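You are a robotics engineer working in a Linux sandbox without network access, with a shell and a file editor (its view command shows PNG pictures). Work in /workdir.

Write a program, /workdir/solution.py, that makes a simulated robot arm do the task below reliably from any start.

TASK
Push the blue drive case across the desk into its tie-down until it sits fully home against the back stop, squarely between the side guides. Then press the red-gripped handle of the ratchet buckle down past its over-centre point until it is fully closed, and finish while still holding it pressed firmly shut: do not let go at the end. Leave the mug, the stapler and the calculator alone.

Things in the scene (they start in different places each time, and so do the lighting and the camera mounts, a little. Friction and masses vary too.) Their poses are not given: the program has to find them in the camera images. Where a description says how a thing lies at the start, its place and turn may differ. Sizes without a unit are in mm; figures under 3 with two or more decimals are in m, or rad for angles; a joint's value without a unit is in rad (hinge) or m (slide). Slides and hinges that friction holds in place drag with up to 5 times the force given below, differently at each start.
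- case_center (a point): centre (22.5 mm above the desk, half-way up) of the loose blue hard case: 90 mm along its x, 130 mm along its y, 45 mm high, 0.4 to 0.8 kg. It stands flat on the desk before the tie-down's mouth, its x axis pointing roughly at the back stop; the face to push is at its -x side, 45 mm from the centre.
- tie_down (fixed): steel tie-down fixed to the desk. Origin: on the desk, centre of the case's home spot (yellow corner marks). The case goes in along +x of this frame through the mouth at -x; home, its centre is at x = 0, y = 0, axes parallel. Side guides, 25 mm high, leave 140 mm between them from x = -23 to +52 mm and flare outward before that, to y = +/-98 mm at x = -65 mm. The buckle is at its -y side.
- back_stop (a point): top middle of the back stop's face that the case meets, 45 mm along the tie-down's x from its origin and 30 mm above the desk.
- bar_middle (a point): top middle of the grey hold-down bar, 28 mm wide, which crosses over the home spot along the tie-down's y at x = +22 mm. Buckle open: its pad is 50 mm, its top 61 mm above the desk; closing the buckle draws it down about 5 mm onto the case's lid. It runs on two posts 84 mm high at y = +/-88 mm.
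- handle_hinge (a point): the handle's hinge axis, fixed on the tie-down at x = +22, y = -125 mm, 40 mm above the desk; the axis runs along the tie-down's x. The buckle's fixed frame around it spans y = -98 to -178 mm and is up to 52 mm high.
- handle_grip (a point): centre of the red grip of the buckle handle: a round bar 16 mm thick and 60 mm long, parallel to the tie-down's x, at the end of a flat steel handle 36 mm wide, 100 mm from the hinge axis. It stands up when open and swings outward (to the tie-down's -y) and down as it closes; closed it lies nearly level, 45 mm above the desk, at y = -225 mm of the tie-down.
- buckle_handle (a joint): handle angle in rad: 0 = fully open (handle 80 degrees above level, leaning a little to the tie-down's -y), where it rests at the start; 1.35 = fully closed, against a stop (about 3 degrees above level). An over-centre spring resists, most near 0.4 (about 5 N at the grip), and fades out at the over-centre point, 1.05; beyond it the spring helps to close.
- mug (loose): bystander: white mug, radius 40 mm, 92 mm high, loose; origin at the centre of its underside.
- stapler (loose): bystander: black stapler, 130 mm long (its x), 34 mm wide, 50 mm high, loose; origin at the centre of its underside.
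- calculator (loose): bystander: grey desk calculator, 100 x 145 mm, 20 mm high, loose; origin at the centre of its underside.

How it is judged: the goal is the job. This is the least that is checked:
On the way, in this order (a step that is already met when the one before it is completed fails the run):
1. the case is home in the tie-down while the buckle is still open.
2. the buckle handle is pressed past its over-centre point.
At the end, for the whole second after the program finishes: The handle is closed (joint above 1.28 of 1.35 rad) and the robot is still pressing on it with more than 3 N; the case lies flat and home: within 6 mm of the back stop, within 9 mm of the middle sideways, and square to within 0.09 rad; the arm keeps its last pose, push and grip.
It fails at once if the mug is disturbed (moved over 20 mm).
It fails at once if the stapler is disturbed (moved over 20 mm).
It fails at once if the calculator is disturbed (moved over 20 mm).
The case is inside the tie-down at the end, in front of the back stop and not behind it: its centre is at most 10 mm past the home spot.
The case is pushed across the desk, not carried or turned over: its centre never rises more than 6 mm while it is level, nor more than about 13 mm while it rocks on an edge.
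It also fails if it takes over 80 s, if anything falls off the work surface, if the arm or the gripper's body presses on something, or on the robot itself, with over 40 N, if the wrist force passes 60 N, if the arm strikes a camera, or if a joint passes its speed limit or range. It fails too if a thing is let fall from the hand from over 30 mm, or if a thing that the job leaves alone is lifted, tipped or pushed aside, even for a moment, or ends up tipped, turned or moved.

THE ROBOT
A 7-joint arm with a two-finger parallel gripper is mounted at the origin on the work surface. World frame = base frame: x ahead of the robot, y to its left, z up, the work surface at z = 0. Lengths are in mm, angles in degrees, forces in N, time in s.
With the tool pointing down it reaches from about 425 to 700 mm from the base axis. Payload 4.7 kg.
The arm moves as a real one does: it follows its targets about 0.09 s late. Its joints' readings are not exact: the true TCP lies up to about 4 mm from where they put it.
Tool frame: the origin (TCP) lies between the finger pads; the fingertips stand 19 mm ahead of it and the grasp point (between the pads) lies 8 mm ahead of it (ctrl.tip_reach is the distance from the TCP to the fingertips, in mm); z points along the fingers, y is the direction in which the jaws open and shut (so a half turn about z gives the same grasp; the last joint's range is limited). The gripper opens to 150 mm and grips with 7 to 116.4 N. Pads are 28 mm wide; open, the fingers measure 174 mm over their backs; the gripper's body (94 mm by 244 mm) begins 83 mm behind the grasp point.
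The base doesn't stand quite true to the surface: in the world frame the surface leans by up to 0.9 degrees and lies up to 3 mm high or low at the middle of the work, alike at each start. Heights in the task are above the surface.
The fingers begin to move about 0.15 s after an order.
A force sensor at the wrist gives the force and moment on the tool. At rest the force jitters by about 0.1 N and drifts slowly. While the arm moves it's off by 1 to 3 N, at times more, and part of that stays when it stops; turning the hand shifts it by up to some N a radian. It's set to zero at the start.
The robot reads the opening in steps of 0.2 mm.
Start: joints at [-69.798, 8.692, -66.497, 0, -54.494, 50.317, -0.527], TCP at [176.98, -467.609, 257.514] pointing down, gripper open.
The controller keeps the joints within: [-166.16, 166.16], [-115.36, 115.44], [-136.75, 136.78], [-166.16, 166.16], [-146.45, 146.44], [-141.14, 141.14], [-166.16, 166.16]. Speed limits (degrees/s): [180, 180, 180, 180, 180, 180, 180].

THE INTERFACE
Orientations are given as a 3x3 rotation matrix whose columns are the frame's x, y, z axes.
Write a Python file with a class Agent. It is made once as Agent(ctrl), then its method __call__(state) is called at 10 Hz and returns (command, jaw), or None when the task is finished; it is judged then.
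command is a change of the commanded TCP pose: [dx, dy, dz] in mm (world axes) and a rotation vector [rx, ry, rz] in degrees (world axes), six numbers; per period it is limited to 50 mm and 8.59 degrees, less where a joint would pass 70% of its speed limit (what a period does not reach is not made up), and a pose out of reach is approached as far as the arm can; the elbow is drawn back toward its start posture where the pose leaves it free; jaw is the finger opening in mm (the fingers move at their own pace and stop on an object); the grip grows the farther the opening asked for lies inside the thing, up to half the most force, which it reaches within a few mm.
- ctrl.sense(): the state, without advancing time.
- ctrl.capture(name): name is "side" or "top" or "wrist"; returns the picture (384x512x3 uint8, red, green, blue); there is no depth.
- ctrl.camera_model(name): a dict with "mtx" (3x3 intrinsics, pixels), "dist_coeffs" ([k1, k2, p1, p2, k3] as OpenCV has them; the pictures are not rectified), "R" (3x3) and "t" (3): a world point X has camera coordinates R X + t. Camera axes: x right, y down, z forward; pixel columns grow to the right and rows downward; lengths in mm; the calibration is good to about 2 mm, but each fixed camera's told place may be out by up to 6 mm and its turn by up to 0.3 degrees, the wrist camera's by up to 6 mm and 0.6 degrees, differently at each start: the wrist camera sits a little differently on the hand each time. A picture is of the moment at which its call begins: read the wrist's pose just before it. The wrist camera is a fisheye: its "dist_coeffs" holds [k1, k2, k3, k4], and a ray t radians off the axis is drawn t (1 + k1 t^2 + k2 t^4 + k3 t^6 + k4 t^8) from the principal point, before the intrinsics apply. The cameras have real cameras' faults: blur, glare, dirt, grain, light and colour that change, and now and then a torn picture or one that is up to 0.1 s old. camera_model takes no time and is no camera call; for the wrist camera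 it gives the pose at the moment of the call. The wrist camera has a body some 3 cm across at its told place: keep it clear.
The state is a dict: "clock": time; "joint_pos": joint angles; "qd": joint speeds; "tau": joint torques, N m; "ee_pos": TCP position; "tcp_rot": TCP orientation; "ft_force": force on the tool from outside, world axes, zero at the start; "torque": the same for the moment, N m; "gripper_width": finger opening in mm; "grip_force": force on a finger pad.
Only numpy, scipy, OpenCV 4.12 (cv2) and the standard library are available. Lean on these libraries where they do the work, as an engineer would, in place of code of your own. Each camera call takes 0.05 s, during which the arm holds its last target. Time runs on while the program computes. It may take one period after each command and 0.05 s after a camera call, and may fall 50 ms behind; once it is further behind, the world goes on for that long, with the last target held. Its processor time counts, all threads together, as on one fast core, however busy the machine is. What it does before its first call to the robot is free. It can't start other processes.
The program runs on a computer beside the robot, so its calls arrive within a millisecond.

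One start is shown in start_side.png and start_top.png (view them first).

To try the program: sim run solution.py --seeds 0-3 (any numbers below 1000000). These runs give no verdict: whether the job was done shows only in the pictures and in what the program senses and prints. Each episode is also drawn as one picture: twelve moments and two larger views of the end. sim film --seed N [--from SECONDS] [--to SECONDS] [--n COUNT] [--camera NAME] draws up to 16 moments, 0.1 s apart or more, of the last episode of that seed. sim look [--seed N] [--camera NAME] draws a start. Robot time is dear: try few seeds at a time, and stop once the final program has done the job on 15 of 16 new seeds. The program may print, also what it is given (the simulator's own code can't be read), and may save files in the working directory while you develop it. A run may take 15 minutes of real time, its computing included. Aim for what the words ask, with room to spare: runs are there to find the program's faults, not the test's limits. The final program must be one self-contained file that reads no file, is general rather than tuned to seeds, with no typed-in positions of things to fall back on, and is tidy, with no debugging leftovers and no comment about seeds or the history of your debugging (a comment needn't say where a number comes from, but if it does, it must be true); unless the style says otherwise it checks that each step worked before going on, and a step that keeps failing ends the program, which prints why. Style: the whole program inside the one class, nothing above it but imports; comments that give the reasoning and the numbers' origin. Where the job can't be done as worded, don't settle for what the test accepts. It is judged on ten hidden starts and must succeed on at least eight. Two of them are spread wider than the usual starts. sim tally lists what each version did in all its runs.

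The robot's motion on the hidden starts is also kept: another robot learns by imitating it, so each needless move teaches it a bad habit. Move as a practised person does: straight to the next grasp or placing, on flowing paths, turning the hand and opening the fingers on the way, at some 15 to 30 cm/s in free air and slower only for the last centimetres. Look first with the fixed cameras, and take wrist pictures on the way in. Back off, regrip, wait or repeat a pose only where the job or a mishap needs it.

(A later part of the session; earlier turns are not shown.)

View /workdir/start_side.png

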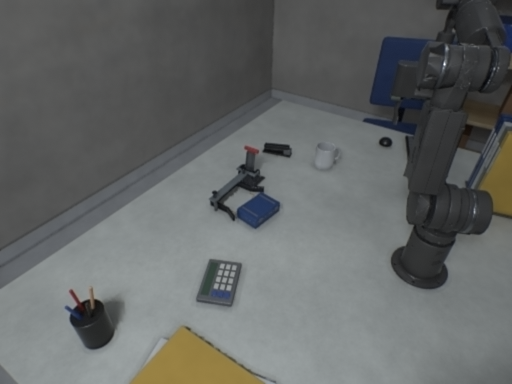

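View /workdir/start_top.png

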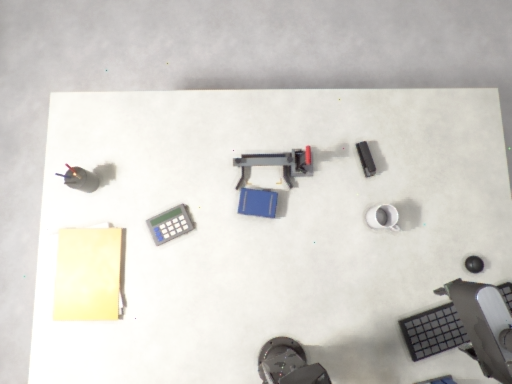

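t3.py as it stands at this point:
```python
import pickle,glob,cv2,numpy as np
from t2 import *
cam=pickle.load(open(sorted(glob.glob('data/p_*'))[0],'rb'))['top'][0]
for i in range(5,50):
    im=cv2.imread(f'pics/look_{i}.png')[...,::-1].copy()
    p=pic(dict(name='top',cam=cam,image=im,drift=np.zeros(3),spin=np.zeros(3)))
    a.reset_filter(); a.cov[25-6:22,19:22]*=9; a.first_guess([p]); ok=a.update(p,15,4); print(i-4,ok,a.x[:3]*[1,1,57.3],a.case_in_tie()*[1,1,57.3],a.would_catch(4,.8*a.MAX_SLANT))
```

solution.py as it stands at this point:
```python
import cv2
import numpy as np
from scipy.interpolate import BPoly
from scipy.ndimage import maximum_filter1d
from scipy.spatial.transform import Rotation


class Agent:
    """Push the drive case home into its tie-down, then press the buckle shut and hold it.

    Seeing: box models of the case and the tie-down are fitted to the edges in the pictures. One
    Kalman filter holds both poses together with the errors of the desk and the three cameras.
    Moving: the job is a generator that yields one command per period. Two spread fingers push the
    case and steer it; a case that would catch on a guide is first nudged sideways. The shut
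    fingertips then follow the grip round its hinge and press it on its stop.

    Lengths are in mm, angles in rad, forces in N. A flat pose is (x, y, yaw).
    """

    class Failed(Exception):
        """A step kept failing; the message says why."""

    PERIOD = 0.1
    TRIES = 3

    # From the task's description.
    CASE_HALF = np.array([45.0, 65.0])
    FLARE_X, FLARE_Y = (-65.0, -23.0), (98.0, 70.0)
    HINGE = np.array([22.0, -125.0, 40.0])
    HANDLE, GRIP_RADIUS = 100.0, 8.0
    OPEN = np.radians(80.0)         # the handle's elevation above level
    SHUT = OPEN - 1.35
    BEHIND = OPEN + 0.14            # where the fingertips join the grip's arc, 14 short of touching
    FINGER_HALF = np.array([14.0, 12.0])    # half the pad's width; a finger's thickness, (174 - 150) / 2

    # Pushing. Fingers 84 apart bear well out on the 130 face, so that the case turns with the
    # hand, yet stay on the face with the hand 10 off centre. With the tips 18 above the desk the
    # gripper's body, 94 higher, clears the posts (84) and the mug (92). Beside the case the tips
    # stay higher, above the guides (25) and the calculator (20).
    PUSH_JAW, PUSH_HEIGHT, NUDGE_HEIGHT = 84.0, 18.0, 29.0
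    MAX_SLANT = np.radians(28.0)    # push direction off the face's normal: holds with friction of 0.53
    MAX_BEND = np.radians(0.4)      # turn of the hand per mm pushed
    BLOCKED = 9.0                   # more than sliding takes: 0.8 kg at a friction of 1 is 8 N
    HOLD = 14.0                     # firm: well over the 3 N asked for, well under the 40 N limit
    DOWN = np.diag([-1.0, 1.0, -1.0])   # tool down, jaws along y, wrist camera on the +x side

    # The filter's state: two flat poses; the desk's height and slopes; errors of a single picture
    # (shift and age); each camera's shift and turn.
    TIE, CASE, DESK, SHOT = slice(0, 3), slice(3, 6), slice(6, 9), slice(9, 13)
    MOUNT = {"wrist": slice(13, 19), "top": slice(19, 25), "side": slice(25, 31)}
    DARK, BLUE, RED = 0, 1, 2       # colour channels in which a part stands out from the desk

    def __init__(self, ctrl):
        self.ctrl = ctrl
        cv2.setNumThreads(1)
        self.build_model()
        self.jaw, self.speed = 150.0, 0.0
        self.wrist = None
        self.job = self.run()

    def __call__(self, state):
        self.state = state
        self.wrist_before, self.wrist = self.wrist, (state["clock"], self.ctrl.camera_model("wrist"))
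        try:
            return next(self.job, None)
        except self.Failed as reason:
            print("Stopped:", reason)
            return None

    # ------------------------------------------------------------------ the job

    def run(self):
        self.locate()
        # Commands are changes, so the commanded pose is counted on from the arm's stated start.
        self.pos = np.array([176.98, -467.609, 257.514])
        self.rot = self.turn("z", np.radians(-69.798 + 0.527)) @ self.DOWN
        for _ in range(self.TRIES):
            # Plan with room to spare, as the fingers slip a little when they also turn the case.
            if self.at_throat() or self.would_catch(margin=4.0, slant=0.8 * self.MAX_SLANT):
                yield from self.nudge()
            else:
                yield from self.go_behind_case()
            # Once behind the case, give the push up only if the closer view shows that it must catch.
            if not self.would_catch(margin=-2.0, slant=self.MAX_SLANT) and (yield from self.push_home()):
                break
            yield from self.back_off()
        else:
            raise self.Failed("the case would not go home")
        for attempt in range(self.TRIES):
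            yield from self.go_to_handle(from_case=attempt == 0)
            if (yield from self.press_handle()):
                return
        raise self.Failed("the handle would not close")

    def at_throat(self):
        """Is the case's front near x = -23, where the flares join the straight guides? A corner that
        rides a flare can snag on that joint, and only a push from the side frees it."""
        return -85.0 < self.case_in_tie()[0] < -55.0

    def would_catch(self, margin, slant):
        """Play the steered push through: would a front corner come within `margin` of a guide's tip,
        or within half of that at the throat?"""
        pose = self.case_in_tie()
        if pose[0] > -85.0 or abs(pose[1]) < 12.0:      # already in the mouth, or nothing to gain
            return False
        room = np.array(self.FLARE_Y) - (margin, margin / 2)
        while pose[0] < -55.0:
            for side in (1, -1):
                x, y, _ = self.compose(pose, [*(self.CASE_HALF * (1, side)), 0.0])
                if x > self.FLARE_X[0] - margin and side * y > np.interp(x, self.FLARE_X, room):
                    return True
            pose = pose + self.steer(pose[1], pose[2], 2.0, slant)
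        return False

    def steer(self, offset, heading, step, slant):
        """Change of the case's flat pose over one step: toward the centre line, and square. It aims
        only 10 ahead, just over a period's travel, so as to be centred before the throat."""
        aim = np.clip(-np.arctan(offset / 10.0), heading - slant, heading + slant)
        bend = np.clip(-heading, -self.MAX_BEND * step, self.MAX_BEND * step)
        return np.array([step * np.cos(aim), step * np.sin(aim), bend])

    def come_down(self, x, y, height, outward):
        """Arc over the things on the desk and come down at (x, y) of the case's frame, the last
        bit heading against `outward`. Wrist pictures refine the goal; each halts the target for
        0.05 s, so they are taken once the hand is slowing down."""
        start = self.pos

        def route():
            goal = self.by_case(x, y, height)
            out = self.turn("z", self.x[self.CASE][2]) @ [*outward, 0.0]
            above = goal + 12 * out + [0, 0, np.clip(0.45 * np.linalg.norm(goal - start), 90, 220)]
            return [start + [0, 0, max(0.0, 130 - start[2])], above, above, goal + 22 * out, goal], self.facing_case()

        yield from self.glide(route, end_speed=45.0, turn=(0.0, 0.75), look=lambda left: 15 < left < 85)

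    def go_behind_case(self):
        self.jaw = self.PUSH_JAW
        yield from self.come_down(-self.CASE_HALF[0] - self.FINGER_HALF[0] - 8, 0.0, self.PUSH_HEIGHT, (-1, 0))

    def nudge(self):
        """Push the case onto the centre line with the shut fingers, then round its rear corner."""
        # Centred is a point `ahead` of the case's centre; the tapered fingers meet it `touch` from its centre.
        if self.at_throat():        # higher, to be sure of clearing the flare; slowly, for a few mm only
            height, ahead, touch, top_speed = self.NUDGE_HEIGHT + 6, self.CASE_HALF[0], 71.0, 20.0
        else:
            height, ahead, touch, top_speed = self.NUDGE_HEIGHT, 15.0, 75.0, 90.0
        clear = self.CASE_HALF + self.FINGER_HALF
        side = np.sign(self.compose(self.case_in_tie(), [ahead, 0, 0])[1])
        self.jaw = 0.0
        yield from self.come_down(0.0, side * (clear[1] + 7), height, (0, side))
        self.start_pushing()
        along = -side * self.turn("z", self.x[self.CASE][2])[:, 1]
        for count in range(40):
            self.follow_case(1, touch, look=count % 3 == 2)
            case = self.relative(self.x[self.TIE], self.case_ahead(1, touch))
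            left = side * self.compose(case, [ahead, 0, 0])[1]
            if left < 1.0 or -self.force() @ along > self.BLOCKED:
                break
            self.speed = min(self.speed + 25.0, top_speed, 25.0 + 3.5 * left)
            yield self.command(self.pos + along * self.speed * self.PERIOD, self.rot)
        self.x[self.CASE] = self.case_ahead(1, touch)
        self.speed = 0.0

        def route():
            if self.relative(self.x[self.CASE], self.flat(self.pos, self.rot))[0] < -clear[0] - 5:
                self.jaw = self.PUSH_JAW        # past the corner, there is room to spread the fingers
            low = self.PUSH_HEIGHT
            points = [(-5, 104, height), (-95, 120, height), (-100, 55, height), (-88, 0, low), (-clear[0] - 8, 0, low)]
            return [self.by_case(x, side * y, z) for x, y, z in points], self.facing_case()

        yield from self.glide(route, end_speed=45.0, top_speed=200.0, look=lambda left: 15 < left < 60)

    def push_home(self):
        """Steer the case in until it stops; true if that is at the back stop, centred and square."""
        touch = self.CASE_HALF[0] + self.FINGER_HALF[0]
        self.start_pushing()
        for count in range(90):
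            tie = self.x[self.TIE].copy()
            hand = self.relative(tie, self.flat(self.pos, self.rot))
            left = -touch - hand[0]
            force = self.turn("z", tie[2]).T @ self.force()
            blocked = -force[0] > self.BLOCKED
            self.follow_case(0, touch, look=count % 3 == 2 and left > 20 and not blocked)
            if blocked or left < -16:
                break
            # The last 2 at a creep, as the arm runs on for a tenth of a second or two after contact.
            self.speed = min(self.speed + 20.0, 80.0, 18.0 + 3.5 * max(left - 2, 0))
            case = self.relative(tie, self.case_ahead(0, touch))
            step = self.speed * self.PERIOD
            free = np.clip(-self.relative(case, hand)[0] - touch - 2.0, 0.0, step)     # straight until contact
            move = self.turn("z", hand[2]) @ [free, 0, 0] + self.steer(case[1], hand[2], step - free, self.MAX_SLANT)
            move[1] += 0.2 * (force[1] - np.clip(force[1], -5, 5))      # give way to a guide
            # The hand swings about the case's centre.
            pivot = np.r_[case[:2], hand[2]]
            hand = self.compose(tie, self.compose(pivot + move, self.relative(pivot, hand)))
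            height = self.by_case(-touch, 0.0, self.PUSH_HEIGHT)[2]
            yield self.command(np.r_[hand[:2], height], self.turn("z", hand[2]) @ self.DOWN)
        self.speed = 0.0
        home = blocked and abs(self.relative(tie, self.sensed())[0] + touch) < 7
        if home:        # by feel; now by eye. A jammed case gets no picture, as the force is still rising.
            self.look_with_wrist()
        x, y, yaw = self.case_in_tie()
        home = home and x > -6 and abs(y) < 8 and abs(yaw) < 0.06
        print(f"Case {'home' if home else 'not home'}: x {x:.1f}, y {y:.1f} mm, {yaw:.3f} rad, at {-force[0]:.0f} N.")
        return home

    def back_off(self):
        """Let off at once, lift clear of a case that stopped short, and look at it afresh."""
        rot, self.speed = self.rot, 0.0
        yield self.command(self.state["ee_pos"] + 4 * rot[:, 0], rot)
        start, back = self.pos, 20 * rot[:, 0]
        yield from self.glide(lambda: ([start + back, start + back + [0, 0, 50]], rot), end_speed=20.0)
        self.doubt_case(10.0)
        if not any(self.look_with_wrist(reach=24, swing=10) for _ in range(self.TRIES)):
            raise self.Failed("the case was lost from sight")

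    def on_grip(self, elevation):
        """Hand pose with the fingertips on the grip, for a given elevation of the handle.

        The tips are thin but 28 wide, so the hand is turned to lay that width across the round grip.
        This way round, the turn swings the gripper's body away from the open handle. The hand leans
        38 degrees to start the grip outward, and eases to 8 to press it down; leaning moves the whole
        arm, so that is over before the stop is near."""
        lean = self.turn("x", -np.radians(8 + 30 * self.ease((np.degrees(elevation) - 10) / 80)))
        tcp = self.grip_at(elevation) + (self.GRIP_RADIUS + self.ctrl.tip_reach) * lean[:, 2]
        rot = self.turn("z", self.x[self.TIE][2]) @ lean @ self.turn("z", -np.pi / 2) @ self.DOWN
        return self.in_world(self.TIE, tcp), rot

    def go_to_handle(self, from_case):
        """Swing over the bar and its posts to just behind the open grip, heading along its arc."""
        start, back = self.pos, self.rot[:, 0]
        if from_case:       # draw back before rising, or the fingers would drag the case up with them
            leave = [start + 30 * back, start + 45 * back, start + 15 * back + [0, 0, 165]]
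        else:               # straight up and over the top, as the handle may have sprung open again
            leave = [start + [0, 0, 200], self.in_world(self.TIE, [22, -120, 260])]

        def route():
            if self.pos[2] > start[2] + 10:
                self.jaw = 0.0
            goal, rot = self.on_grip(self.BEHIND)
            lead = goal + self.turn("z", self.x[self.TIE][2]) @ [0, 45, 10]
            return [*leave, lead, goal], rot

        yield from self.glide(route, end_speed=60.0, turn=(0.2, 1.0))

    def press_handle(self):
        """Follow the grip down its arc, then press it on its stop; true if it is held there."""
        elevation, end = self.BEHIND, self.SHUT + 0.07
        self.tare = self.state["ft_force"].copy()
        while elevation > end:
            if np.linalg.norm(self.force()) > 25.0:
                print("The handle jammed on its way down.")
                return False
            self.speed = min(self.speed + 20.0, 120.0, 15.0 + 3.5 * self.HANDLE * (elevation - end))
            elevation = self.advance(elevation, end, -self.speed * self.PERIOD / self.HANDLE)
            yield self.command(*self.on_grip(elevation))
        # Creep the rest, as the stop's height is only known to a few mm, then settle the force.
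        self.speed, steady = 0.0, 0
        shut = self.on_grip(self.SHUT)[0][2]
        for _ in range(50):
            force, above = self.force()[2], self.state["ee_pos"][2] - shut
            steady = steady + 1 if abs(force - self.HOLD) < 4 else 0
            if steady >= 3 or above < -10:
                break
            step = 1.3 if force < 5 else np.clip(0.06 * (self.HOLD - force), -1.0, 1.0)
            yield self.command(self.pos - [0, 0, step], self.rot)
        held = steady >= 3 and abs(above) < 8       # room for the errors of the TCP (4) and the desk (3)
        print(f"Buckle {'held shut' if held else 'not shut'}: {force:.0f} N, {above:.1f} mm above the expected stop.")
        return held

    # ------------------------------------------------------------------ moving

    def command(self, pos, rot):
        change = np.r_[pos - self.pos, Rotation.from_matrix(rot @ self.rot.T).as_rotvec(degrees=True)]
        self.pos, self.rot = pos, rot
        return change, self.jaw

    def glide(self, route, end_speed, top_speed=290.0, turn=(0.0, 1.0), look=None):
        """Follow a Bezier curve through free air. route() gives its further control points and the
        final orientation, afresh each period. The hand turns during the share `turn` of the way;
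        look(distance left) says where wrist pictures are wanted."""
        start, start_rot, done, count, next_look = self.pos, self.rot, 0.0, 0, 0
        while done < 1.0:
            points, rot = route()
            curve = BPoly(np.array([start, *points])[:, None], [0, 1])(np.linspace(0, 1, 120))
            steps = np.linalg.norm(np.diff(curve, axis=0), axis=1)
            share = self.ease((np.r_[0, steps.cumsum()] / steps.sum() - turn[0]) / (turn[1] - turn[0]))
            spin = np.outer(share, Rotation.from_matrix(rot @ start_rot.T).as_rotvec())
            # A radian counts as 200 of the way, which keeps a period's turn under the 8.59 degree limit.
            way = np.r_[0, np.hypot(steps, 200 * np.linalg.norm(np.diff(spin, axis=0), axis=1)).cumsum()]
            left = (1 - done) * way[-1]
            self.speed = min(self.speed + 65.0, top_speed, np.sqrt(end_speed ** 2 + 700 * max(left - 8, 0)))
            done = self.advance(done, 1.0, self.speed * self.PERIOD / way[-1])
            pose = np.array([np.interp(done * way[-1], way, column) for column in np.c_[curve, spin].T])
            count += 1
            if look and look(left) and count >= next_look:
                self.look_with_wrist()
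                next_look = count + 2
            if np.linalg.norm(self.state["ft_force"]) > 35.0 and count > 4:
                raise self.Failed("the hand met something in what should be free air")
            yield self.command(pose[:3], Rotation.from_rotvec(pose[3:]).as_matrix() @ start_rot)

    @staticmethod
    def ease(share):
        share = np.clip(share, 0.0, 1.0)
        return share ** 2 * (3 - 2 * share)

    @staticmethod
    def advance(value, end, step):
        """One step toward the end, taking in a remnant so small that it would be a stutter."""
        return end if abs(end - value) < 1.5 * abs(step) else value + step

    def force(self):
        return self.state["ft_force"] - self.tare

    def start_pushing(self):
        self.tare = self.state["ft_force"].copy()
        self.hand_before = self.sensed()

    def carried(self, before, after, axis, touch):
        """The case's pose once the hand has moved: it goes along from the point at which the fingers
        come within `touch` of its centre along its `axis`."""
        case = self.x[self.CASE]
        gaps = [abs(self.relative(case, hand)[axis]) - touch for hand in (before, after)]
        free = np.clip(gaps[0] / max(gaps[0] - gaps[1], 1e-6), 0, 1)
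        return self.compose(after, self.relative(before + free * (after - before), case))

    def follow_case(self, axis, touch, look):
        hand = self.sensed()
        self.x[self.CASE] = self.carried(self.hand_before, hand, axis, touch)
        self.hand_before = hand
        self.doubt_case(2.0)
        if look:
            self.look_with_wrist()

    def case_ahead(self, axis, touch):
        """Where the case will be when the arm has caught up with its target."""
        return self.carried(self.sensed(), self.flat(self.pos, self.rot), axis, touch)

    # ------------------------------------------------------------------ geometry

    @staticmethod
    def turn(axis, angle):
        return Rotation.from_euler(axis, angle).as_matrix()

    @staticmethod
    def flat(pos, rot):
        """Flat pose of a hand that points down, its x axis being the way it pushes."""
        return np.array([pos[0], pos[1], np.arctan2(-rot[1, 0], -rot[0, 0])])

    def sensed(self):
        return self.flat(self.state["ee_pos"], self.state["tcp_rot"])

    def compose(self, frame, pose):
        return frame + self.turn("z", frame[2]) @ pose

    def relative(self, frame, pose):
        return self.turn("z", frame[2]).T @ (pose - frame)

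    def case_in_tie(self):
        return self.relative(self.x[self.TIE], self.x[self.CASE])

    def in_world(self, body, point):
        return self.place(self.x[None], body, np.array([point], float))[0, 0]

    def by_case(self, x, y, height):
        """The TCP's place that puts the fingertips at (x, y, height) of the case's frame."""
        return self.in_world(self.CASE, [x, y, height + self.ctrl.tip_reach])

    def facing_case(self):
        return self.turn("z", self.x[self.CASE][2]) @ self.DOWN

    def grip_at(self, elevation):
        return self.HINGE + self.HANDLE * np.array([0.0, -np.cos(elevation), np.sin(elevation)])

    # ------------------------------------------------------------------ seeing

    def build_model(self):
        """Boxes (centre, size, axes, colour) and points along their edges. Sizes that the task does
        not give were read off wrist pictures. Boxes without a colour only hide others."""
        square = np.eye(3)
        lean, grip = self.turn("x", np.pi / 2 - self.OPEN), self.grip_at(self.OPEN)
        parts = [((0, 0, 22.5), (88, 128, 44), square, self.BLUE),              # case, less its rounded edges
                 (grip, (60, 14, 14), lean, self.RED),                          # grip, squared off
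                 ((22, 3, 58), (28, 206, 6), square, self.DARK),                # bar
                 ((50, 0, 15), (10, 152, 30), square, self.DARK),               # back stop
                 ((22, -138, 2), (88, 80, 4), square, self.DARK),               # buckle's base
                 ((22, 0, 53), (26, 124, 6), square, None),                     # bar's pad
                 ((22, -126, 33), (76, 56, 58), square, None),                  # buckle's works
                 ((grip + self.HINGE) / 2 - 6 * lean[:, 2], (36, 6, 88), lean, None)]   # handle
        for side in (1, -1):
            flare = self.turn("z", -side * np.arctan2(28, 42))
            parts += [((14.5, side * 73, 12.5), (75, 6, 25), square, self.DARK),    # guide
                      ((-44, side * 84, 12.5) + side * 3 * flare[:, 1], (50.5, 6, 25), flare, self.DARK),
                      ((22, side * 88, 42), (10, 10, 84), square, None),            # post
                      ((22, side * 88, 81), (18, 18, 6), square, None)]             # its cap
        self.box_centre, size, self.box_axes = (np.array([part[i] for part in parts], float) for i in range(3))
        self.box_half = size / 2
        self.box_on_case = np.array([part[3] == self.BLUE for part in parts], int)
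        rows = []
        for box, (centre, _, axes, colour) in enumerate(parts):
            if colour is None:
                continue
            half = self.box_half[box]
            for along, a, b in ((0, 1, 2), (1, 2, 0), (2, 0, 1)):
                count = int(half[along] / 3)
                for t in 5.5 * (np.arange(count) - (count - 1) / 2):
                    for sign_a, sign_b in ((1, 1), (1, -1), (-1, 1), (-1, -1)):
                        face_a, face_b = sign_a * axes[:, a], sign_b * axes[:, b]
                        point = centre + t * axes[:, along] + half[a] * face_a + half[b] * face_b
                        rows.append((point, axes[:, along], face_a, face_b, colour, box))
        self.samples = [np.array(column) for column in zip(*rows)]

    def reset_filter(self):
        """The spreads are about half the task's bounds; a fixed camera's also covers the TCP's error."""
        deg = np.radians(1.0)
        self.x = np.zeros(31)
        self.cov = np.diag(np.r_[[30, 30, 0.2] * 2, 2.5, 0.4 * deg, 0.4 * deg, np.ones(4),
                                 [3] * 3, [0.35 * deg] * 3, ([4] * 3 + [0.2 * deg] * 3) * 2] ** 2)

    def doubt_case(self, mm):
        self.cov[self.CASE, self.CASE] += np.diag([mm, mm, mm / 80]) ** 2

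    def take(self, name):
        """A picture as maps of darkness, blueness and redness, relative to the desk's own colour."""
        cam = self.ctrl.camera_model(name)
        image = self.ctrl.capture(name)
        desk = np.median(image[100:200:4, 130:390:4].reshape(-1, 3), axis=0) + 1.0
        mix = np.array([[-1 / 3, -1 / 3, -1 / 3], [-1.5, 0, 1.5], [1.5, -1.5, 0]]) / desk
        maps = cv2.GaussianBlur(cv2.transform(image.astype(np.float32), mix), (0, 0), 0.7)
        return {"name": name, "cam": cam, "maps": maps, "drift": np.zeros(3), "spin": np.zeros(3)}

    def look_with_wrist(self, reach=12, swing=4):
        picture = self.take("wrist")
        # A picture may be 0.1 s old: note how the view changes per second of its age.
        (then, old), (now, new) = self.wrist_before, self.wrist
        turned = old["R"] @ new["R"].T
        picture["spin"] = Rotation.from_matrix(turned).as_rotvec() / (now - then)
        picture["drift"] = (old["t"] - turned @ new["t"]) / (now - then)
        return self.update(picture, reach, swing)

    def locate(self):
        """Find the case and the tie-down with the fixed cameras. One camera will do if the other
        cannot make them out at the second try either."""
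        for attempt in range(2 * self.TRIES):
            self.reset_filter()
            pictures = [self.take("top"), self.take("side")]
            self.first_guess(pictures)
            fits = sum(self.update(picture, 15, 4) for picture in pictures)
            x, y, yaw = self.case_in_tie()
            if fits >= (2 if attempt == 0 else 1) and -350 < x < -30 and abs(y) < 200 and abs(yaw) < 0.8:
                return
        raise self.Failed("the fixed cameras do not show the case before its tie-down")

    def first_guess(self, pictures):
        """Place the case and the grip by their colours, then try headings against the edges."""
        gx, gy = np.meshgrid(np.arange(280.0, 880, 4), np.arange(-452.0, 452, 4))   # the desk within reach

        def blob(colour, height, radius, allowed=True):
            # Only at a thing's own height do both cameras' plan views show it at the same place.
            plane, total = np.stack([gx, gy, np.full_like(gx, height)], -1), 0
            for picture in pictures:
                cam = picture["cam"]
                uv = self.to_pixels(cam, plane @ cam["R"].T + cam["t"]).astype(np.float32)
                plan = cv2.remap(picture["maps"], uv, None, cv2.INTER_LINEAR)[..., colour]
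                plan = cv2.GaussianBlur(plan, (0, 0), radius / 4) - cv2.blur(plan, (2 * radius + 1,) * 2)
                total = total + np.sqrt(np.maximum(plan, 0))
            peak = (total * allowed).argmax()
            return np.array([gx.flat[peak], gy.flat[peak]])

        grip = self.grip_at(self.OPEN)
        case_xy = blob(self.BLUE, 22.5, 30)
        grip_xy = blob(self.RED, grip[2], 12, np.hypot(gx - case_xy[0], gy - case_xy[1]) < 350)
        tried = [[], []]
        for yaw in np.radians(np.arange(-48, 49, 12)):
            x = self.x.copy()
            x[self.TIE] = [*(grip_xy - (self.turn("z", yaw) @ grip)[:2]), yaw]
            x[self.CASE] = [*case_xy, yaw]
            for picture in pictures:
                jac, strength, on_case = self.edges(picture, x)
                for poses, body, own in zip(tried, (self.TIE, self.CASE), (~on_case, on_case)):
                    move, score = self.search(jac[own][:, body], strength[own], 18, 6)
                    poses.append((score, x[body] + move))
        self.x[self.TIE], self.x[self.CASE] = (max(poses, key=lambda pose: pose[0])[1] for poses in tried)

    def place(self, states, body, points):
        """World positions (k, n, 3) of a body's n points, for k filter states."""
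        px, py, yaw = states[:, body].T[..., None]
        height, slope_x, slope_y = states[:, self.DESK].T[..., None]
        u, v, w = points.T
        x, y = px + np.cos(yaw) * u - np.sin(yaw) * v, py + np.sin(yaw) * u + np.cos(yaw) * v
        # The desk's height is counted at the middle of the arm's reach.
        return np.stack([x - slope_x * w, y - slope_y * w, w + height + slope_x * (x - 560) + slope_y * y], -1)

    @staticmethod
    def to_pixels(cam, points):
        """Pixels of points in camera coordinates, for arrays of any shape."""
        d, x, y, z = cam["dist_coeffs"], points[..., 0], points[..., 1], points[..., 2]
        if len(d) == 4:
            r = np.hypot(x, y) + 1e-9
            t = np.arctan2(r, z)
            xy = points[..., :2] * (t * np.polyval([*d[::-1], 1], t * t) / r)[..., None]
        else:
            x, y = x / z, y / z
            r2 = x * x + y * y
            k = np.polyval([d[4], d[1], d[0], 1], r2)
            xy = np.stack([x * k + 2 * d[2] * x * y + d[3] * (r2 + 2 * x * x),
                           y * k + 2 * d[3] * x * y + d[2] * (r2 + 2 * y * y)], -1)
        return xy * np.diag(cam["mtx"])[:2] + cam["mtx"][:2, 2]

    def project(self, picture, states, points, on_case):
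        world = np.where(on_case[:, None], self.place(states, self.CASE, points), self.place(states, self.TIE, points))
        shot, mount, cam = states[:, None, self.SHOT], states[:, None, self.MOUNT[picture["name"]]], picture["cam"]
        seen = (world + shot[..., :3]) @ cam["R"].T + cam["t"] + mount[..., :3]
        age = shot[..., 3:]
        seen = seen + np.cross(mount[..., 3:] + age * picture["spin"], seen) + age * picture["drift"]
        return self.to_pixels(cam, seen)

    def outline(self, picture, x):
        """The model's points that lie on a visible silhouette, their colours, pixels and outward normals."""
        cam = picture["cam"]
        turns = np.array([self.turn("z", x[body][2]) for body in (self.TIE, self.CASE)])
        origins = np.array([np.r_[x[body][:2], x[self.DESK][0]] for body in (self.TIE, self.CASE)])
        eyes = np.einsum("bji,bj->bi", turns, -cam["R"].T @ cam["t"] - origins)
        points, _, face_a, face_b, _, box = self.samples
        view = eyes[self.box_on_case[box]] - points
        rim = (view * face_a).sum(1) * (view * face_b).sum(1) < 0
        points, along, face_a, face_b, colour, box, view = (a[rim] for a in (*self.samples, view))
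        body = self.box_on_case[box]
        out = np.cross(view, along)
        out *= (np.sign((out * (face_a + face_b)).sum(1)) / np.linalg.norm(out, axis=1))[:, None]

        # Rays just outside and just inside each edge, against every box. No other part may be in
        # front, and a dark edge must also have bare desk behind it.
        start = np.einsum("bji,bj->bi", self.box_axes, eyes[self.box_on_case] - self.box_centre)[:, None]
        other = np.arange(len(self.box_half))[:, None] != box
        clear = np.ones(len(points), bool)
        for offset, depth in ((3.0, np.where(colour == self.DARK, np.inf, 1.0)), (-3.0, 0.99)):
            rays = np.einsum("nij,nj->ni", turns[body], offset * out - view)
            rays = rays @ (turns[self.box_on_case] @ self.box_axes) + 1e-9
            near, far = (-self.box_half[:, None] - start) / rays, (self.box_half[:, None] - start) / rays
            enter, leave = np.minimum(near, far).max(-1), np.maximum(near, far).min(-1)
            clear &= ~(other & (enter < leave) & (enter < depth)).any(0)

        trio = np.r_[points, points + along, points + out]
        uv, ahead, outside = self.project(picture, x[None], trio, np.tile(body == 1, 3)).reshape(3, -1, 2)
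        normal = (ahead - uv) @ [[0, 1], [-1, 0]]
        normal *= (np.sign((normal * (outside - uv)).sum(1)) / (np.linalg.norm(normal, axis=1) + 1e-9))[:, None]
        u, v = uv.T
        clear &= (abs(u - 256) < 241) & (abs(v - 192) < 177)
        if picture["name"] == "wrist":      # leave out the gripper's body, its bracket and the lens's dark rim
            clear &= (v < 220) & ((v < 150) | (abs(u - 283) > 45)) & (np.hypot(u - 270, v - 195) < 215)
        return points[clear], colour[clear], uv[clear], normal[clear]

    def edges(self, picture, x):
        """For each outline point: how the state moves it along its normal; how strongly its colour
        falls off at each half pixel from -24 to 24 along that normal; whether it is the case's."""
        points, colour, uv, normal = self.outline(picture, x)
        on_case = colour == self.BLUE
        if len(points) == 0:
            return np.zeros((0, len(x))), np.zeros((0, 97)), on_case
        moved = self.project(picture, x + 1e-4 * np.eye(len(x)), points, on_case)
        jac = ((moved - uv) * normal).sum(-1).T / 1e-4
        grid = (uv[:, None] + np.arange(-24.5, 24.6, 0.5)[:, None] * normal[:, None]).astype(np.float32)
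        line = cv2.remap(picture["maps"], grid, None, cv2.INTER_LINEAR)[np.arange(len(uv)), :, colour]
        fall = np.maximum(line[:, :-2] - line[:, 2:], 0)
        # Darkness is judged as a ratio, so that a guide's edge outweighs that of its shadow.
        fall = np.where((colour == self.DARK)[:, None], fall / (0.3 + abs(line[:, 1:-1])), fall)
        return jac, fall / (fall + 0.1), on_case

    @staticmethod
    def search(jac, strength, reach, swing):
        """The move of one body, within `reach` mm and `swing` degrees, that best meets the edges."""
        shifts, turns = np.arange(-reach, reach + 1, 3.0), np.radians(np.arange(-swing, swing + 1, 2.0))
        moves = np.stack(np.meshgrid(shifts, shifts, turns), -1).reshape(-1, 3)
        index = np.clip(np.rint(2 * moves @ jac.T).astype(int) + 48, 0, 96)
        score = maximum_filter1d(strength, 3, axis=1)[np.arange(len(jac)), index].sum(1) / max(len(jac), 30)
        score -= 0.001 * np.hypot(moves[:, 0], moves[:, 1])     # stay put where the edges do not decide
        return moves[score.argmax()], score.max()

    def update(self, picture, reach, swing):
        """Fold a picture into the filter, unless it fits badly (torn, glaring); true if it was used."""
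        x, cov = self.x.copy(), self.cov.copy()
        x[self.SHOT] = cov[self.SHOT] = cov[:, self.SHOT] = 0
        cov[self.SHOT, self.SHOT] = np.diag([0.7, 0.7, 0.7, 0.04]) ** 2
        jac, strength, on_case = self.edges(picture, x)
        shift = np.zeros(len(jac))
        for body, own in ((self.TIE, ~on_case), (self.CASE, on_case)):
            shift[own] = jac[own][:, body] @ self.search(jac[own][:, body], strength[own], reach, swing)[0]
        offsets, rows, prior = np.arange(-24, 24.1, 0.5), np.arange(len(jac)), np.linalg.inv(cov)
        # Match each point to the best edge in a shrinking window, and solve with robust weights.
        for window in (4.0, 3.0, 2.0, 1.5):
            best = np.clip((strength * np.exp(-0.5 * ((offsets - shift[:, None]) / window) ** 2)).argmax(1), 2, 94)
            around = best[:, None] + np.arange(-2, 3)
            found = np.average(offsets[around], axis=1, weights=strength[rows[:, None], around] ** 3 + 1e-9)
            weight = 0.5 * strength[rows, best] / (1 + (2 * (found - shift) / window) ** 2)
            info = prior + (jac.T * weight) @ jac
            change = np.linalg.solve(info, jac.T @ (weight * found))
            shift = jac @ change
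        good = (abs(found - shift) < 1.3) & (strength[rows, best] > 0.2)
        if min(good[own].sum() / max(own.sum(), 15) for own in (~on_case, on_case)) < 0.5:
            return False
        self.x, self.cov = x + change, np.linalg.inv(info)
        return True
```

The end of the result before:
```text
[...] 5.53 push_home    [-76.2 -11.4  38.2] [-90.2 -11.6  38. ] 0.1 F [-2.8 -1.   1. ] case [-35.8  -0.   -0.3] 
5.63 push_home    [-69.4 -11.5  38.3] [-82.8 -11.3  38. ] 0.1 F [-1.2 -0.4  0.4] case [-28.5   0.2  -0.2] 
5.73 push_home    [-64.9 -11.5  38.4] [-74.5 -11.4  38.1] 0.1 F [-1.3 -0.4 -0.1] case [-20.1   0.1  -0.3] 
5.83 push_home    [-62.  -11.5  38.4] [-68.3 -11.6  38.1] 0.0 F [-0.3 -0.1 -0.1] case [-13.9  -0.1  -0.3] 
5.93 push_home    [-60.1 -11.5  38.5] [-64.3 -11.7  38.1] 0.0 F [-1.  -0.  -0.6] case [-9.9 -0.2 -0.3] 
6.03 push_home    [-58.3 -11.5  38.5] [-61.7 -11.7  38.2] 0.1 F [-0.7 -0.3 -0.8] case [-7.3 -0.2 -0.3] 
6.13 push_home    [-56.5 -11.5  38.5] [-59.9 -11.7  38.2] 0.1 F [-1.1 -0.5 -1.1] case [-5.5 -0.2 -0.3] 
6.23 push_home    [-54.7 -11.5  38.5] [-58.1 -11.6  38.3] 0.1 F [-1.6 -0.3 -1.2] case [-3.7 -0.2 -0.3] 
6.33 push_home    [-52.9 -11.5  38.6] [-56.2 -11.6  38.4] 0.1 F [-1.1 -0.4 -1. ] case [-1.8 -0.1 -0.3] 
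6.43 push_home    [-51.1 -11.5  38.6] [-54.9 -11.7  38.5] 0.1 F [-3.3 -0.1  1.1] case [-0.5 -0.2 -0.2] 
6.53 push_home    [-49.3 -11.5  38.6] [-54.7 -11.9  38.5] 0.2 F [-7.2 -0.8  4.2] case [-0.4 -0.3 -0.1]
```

```bash
cd /workdir; python3 - <<'E'
s=open('solution.py').read()
def R(a,b):
    global s
    assert s.count(a)==1,a
    s=s.replace(a,b)
R("slant=0.8 * self.MAX_SLANT","slant=0.65 * self.MAX_SLANT")
R("""+ touch) < 7
        if home:        # by feel; now by eye. A jammed case gets no picture, as the force is still rising.
            self.look_with_wrist()
""","""+ touch) < 12
        if home:        # by feel; now by eye. A jammed case gets no picture, as the force is still rising.
            # The last picture may have been stale, but the case is sure to be against the fingers.
            overlap = self.relative(self.x[self.CASE], self.sensed())[0] + touch
            self.x[self.CASE] = self.compose(self.x[self.CASE], [overlap, 0, 0])
            self.look_with_wrist()
""")
open('solution.py','w').write(s)
E
sed -i 's/\.8\*a/.65*a/' t3.py; python3 t3.py | awk '{print $NF}' | sort | uniq -c; awk 'length>120{print FNR" "length}' solution.py; python3 fake.py | grep -c minz;  sim run solution.py --seeds 200-207
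```

```text
     20 False
     25 True
9
seed 200: ran (11.8 s, 0.1 s of it while the program computed)
  peaks (forces smoothed over 0.04 s; joint_speed as a share of its limit): {'wrist_N': 17.51, 'joint_speed': 0.5}
  printed:
    Case home: x -0.2, y -0.1 mm, 0.001 rad, at 12 N.
    Buckle held shut: 12 N, 2.7 mm above the expected stop.
seed 201: ran (11.35 s, 0.1 s of it while the program computed)
  peaks (forces smoothed over 0.04 s; joint_speed as a share of its limit): {'wrist_N': 16.23, 'joint_speed': 0.52}
  printed:
    Case home: x 0.2, y 0.4 mm, 0.007 rad, at 9 N.
    Buckle held shut: 13 N, 1.4 mm above the expected stop.
seed 202: ran (11.69 s, 0.09 s of it while the program computed)
  peaks (forces smoothed over 0.04 s; joint_speed as a share of its limit): {'wrist_N': 16.38, 'joint_speed': 0.51}
  printed:
    Case home: x -0.1, y -0.1 mm, -0.001 rad, at 10 N.
    Buckle held shut: 13 N, 2.1 mm above the expected stop.
seed 203: ran (13.93 s, 0.08 s of it while the program computed)
  peaks (forces smoothed over 0.04 s; joint_speed as a share of its limit): {'wrist_N': 15.73, 'joint_speed': 0.51}
  printed:
    Case home: x -0.5, y 0.2 mm, 0.002 rad, at 11 N.
    Buckle held shut: 13 N, 3.5 mm above the expected stop.
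seed 204: ran (13.59 s, 0.09 s of it while the program computed)
  peaks (forces smoothed over 0.04 s; joint_speed as a share of its limit): {'wrist_N': 16.95, 'joint_speed': 0.48}
  printed:
    Case home: x -0.1, y 0.3 mm, 0.008 rad, at 10 N.
    Buckle held shut: 12 N, 2.7 mm above the expected stop.
seed 205: ran (12.87 s, 0.07 s of it while the program computed)
  peaks (forces smoothed over 0.04 s; joint_speed as a share of its limit): {'wrist_N': 16.59, 'joint_speed': 0.52}
  printed:
    Case home: x -0.3, y -0.4 mm, -0.001 rad, at 11 N.
    Buckle held shut: 13 N, -0.6 mm above the expected stop.
seed 206: ran (11.42 s, 0.07 s of it while the program computed)
  peaks (forces smoothed over 0.04 s; joint_speed as a share of its limit): {'wrist_N': 16.25, 'joint_speed': 0.51}
  printed:
    Case home: x -0.4, y -0.2 mm, 0.010 rad, at 9 N.
    Buckle held shut: 13 N, 2.2 mm above the expected stop.
seed 207: ran (11.52 s, 0.07 s of it while the program computed)
  peaks (forces smoothed over 0.04 s; joint_speed as a share of its limit): {'wrist_N': 17.62, 'joint_speed': 0.51}
  printed:
    Case home: x 0.2, y 0.5 mm, 0.009 rad, at 11 N.
    Buckle held shut: 12 N, 1.7 mm above the expected stop.
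seed 200 drawn, picture: /workdir/pics/film_34_200.png
seed 201 drawn, picture: /workdir/pics/film_34_201.png
seed 202 drawn, picture: /workdir/pics/film_34_202.png
seed 203 drawn, picture: /workdir/pics/film_34_203.png
seed 204 drawn, picture: /workdir/pics/film_34_204.png
seed 205 drawn, picture: /workdir/pics/film_34_205.png
seed 206 drawn, picture: /workdir/pics/film_34_206.png
seed 207 drawn, picture: /workdir/pics/film_34_207.png
8 run
```

```bash
cd /workdir; sim run solution.py --seeds 208-215 | grep -v drawn; sim tally; python3 -c "
import cv2,glob,numpy as np
F=sorted(glob.glob('pics/film_*_2[01][0-9].png'),key=lambda s:s[-7:]); print(len(F)); o=[]
for f in F:
    I=cv2.imread(f); a=cv2.resize(I[500:640,990:1130],(250,250),interpolation=2); b=cv2.resize(I[790:1000,770:1040],(321,250))
    t=np.hstack([a,b]); t=(255*(t/255.)**.7).astype(np.uint8); cv2.putText(t,f[-7:-4],(4,16),0,.6,(0,255,255),2); o.append(t)
o+=[o[0]*0]*2
cv2.imwrite('m1.png',np.vstack([np.hstack(o[k:k+3]) for k in range(0,18,3)]))"
```

View /workdir/m1.png

```text
seed 208: ran (13.88 s, 0.08 s of it while the program computed)
  peaks (forces smoothed over 0.04 s; joint_speed as a share of its limit): {'wrist_N': 17.19, 'joint_speed': 0.51}
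  printed:
    Case home: x -0.3, y -0.2 mm, -0.004 rad, at 10 N.
    Buckle held shut: 13 N, 0.7 mm above the expected stop.
seed 209: ran (14.32 s, 0.07 s of it while the program computed)
  peaks (forces smoothed over 0.04 s; joint_speed as a share of its limit): {'wrist_N': 15.68, 'joint_speed': 0.47}
  printed:
    Case home: x 0.1, y 0.4 mm, 0.006 rad, at 9 N.
    Buckle held shut: 12 N, 1.6 mm above the expected stop.
seed 210: ran (12.29 s, 0.09 s of it while the program computed)
  peaks (forces smoothed over 0.04 s; joint_speed as a share of its limit): {'wrist_N': 15.63, 'joint_speed': 0.51}
  printed:
    Case home: x 0.2, y 0.2 mm, 0.004 rad, at 10 N.
    Buckle held shut: 12 N, 2.9 mm above the expected stop.
seed 211: ran (14.17 s, 0.07 s of it while the program computed)
  peaks (forces smoothed over 0.04 s; joint_speed as a share of its limit): {'wrist_N': 18.43, 'joint_speed': 0.52}
  printed:
    Case home: x -0.7, y 0.1 mm, 0.005 rad, at 12 N.
    Buckle held shut: 13 N, 2.3 mm above the expected stop.
seed 212: ran (13.27 s, 0.07 s of it while the program computed)
  peaks (forces smoothed over 0.04 s; joint_speed as a share of its limit): {'wrist_N': 17.96, 'joint_speed': 0.56}
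  printed:
    Case home: x 0.2, y -0.2 mm, 0.003 rad, at 10 N.
    Buckle held shut: 13 N, 2.6 mm above the expected stop.
seed 213: ran (14.54 s, 0.09 s of it while the program computed)
  peaks (forces smoothed over 0.04 s; joint_speed as a share of its limit): {'wrist_N': 18.81, 'joint_speed': 0.49}
  printed:
    Case home: x 0.1, y 0.5 mm, 0.006 rad, at 12 N.
    Buckle held shut: 12 N, 1.6 mm above the expected stop.
seed 214: ran (14.03 s, 0.08 s of it while the program computed)
  peaks (forces smoothed over 0.04 s; joint_speed as a share of its limit): {'wrist_N': 23.11, 'joint_speed': 0.52}
  printed:
    Case home: x -0.2, y -0.9 mm, 0.007 rad, at 12 N.
    Buckle held shut: 13 N, 3.5 mm above the expected stop.
seed 215: ran (12.93 s, 0.08 s of it while the program computed)
  peaks (forces smoothed over 0.04 s; joint_speed as a share of its limit): {'wrist_N': 16.63, 'joint_speed': 0.56}
  printed:
    Case home: x 0.2, y -1.1 mm, 0.003 rad, at 9 N.
    Buckle held shut: 13 N, 2.9 mm above the expected stop.
8 run
version 1, probe.py: 8 runs, on seeds 0-7; peak wrist force 4 N, highest fall 0 mm, largest shift of a thing to be left alone 0 mm
version 2, explore.py: 1 runs, on seeds 1; peak wrist force 16 N, highest fall 0 mm, largest shift of a thing to be left alone 0 mm
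version 3, dev.py: 2 runs, on seeds 0,2; peak wrist force 20 N, highest fall 1 mm, largest shift of a thing to be left alone 0 mm
version 4, dev.py: 2 runs, on seeds 7,35; peak wrist force 19 N, highest fall 0 mm, largest shift of a thing to be left alone 0 mm
version 5, devf.py: 1 runs, on seeds 35; peak wrist force 18 N, highest fall 0 mm, largest shift of a thing to be left alone 0 mm
version 6, devf.py: 1 runs, on seeds 12; peak wrist force 16 N, highest fall 0 mm, largest shift of a thing to be left alone 0 mm
version 7, solution.py: 8 runs, on seeds 100-107; peak wrist force 32 N, highest fall 0 mm, largest shift of a thing to be left alone 0 mm
version 8, dev.py: 1 runs, on seeds 104; peak wrist force 32 N, highest fall 0 mm, largest shift of a thing to be left alone 0 mm
version 9, devf.py: 1 runs, on seeds 104; peak wrist force 33 N, highest fall 0 mm, largest shift of a thing to be left alone 0 mm
version 10, dev.py: 1 runs, on seeds 104; peak wrist force 16 N, highest fall 0 mm, largest shift of a thing to be left alone 0 mm
version 11, solution.py as it stands: 16 runs, on seeds 200-215; peak wrist force 23 N, highest fall 0 mm, largest shift of a thing to be left alone 0 mm
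16
```

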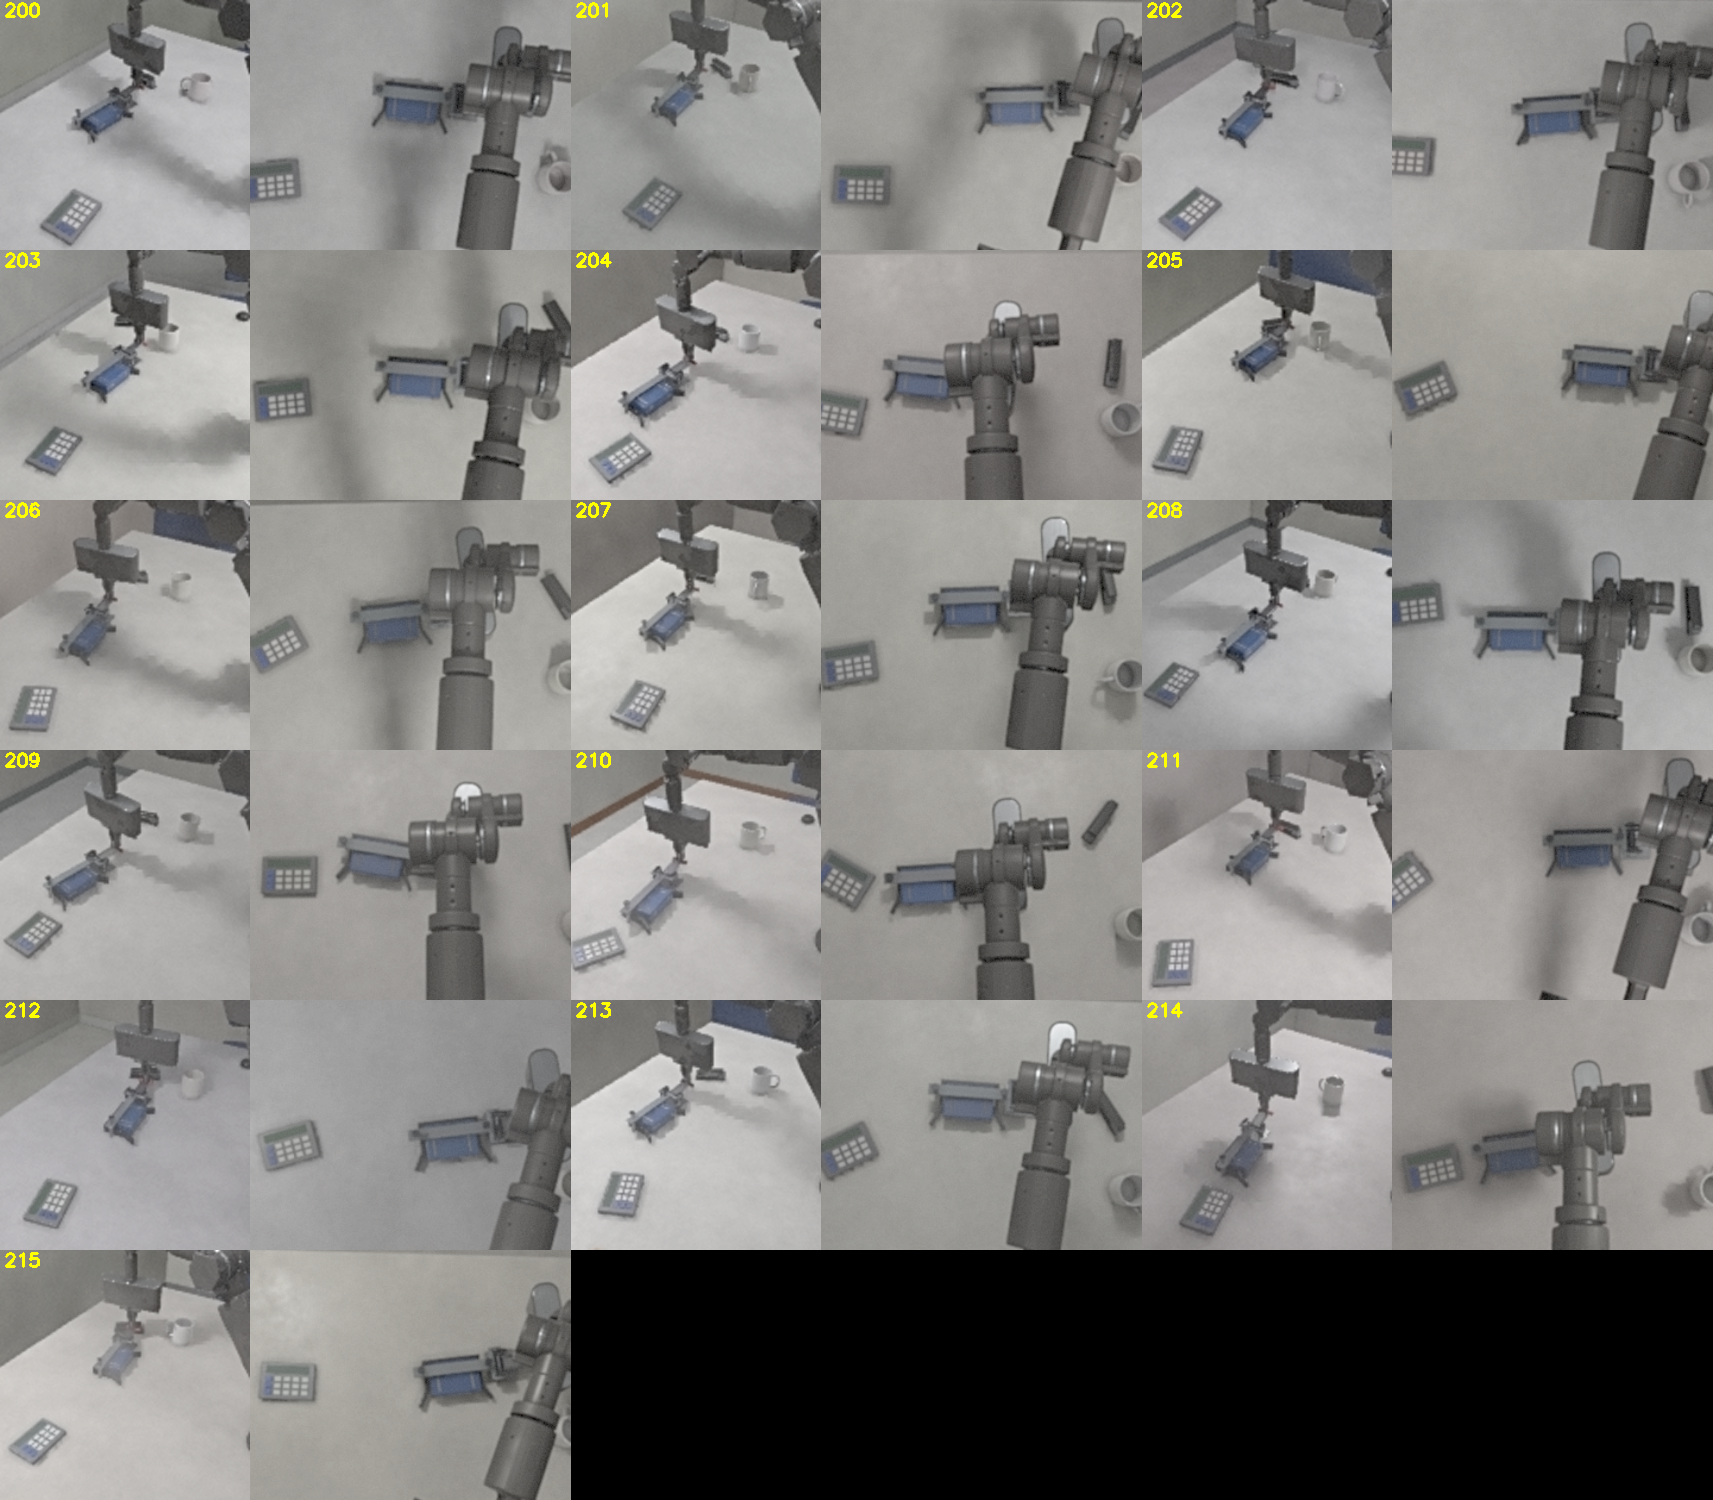

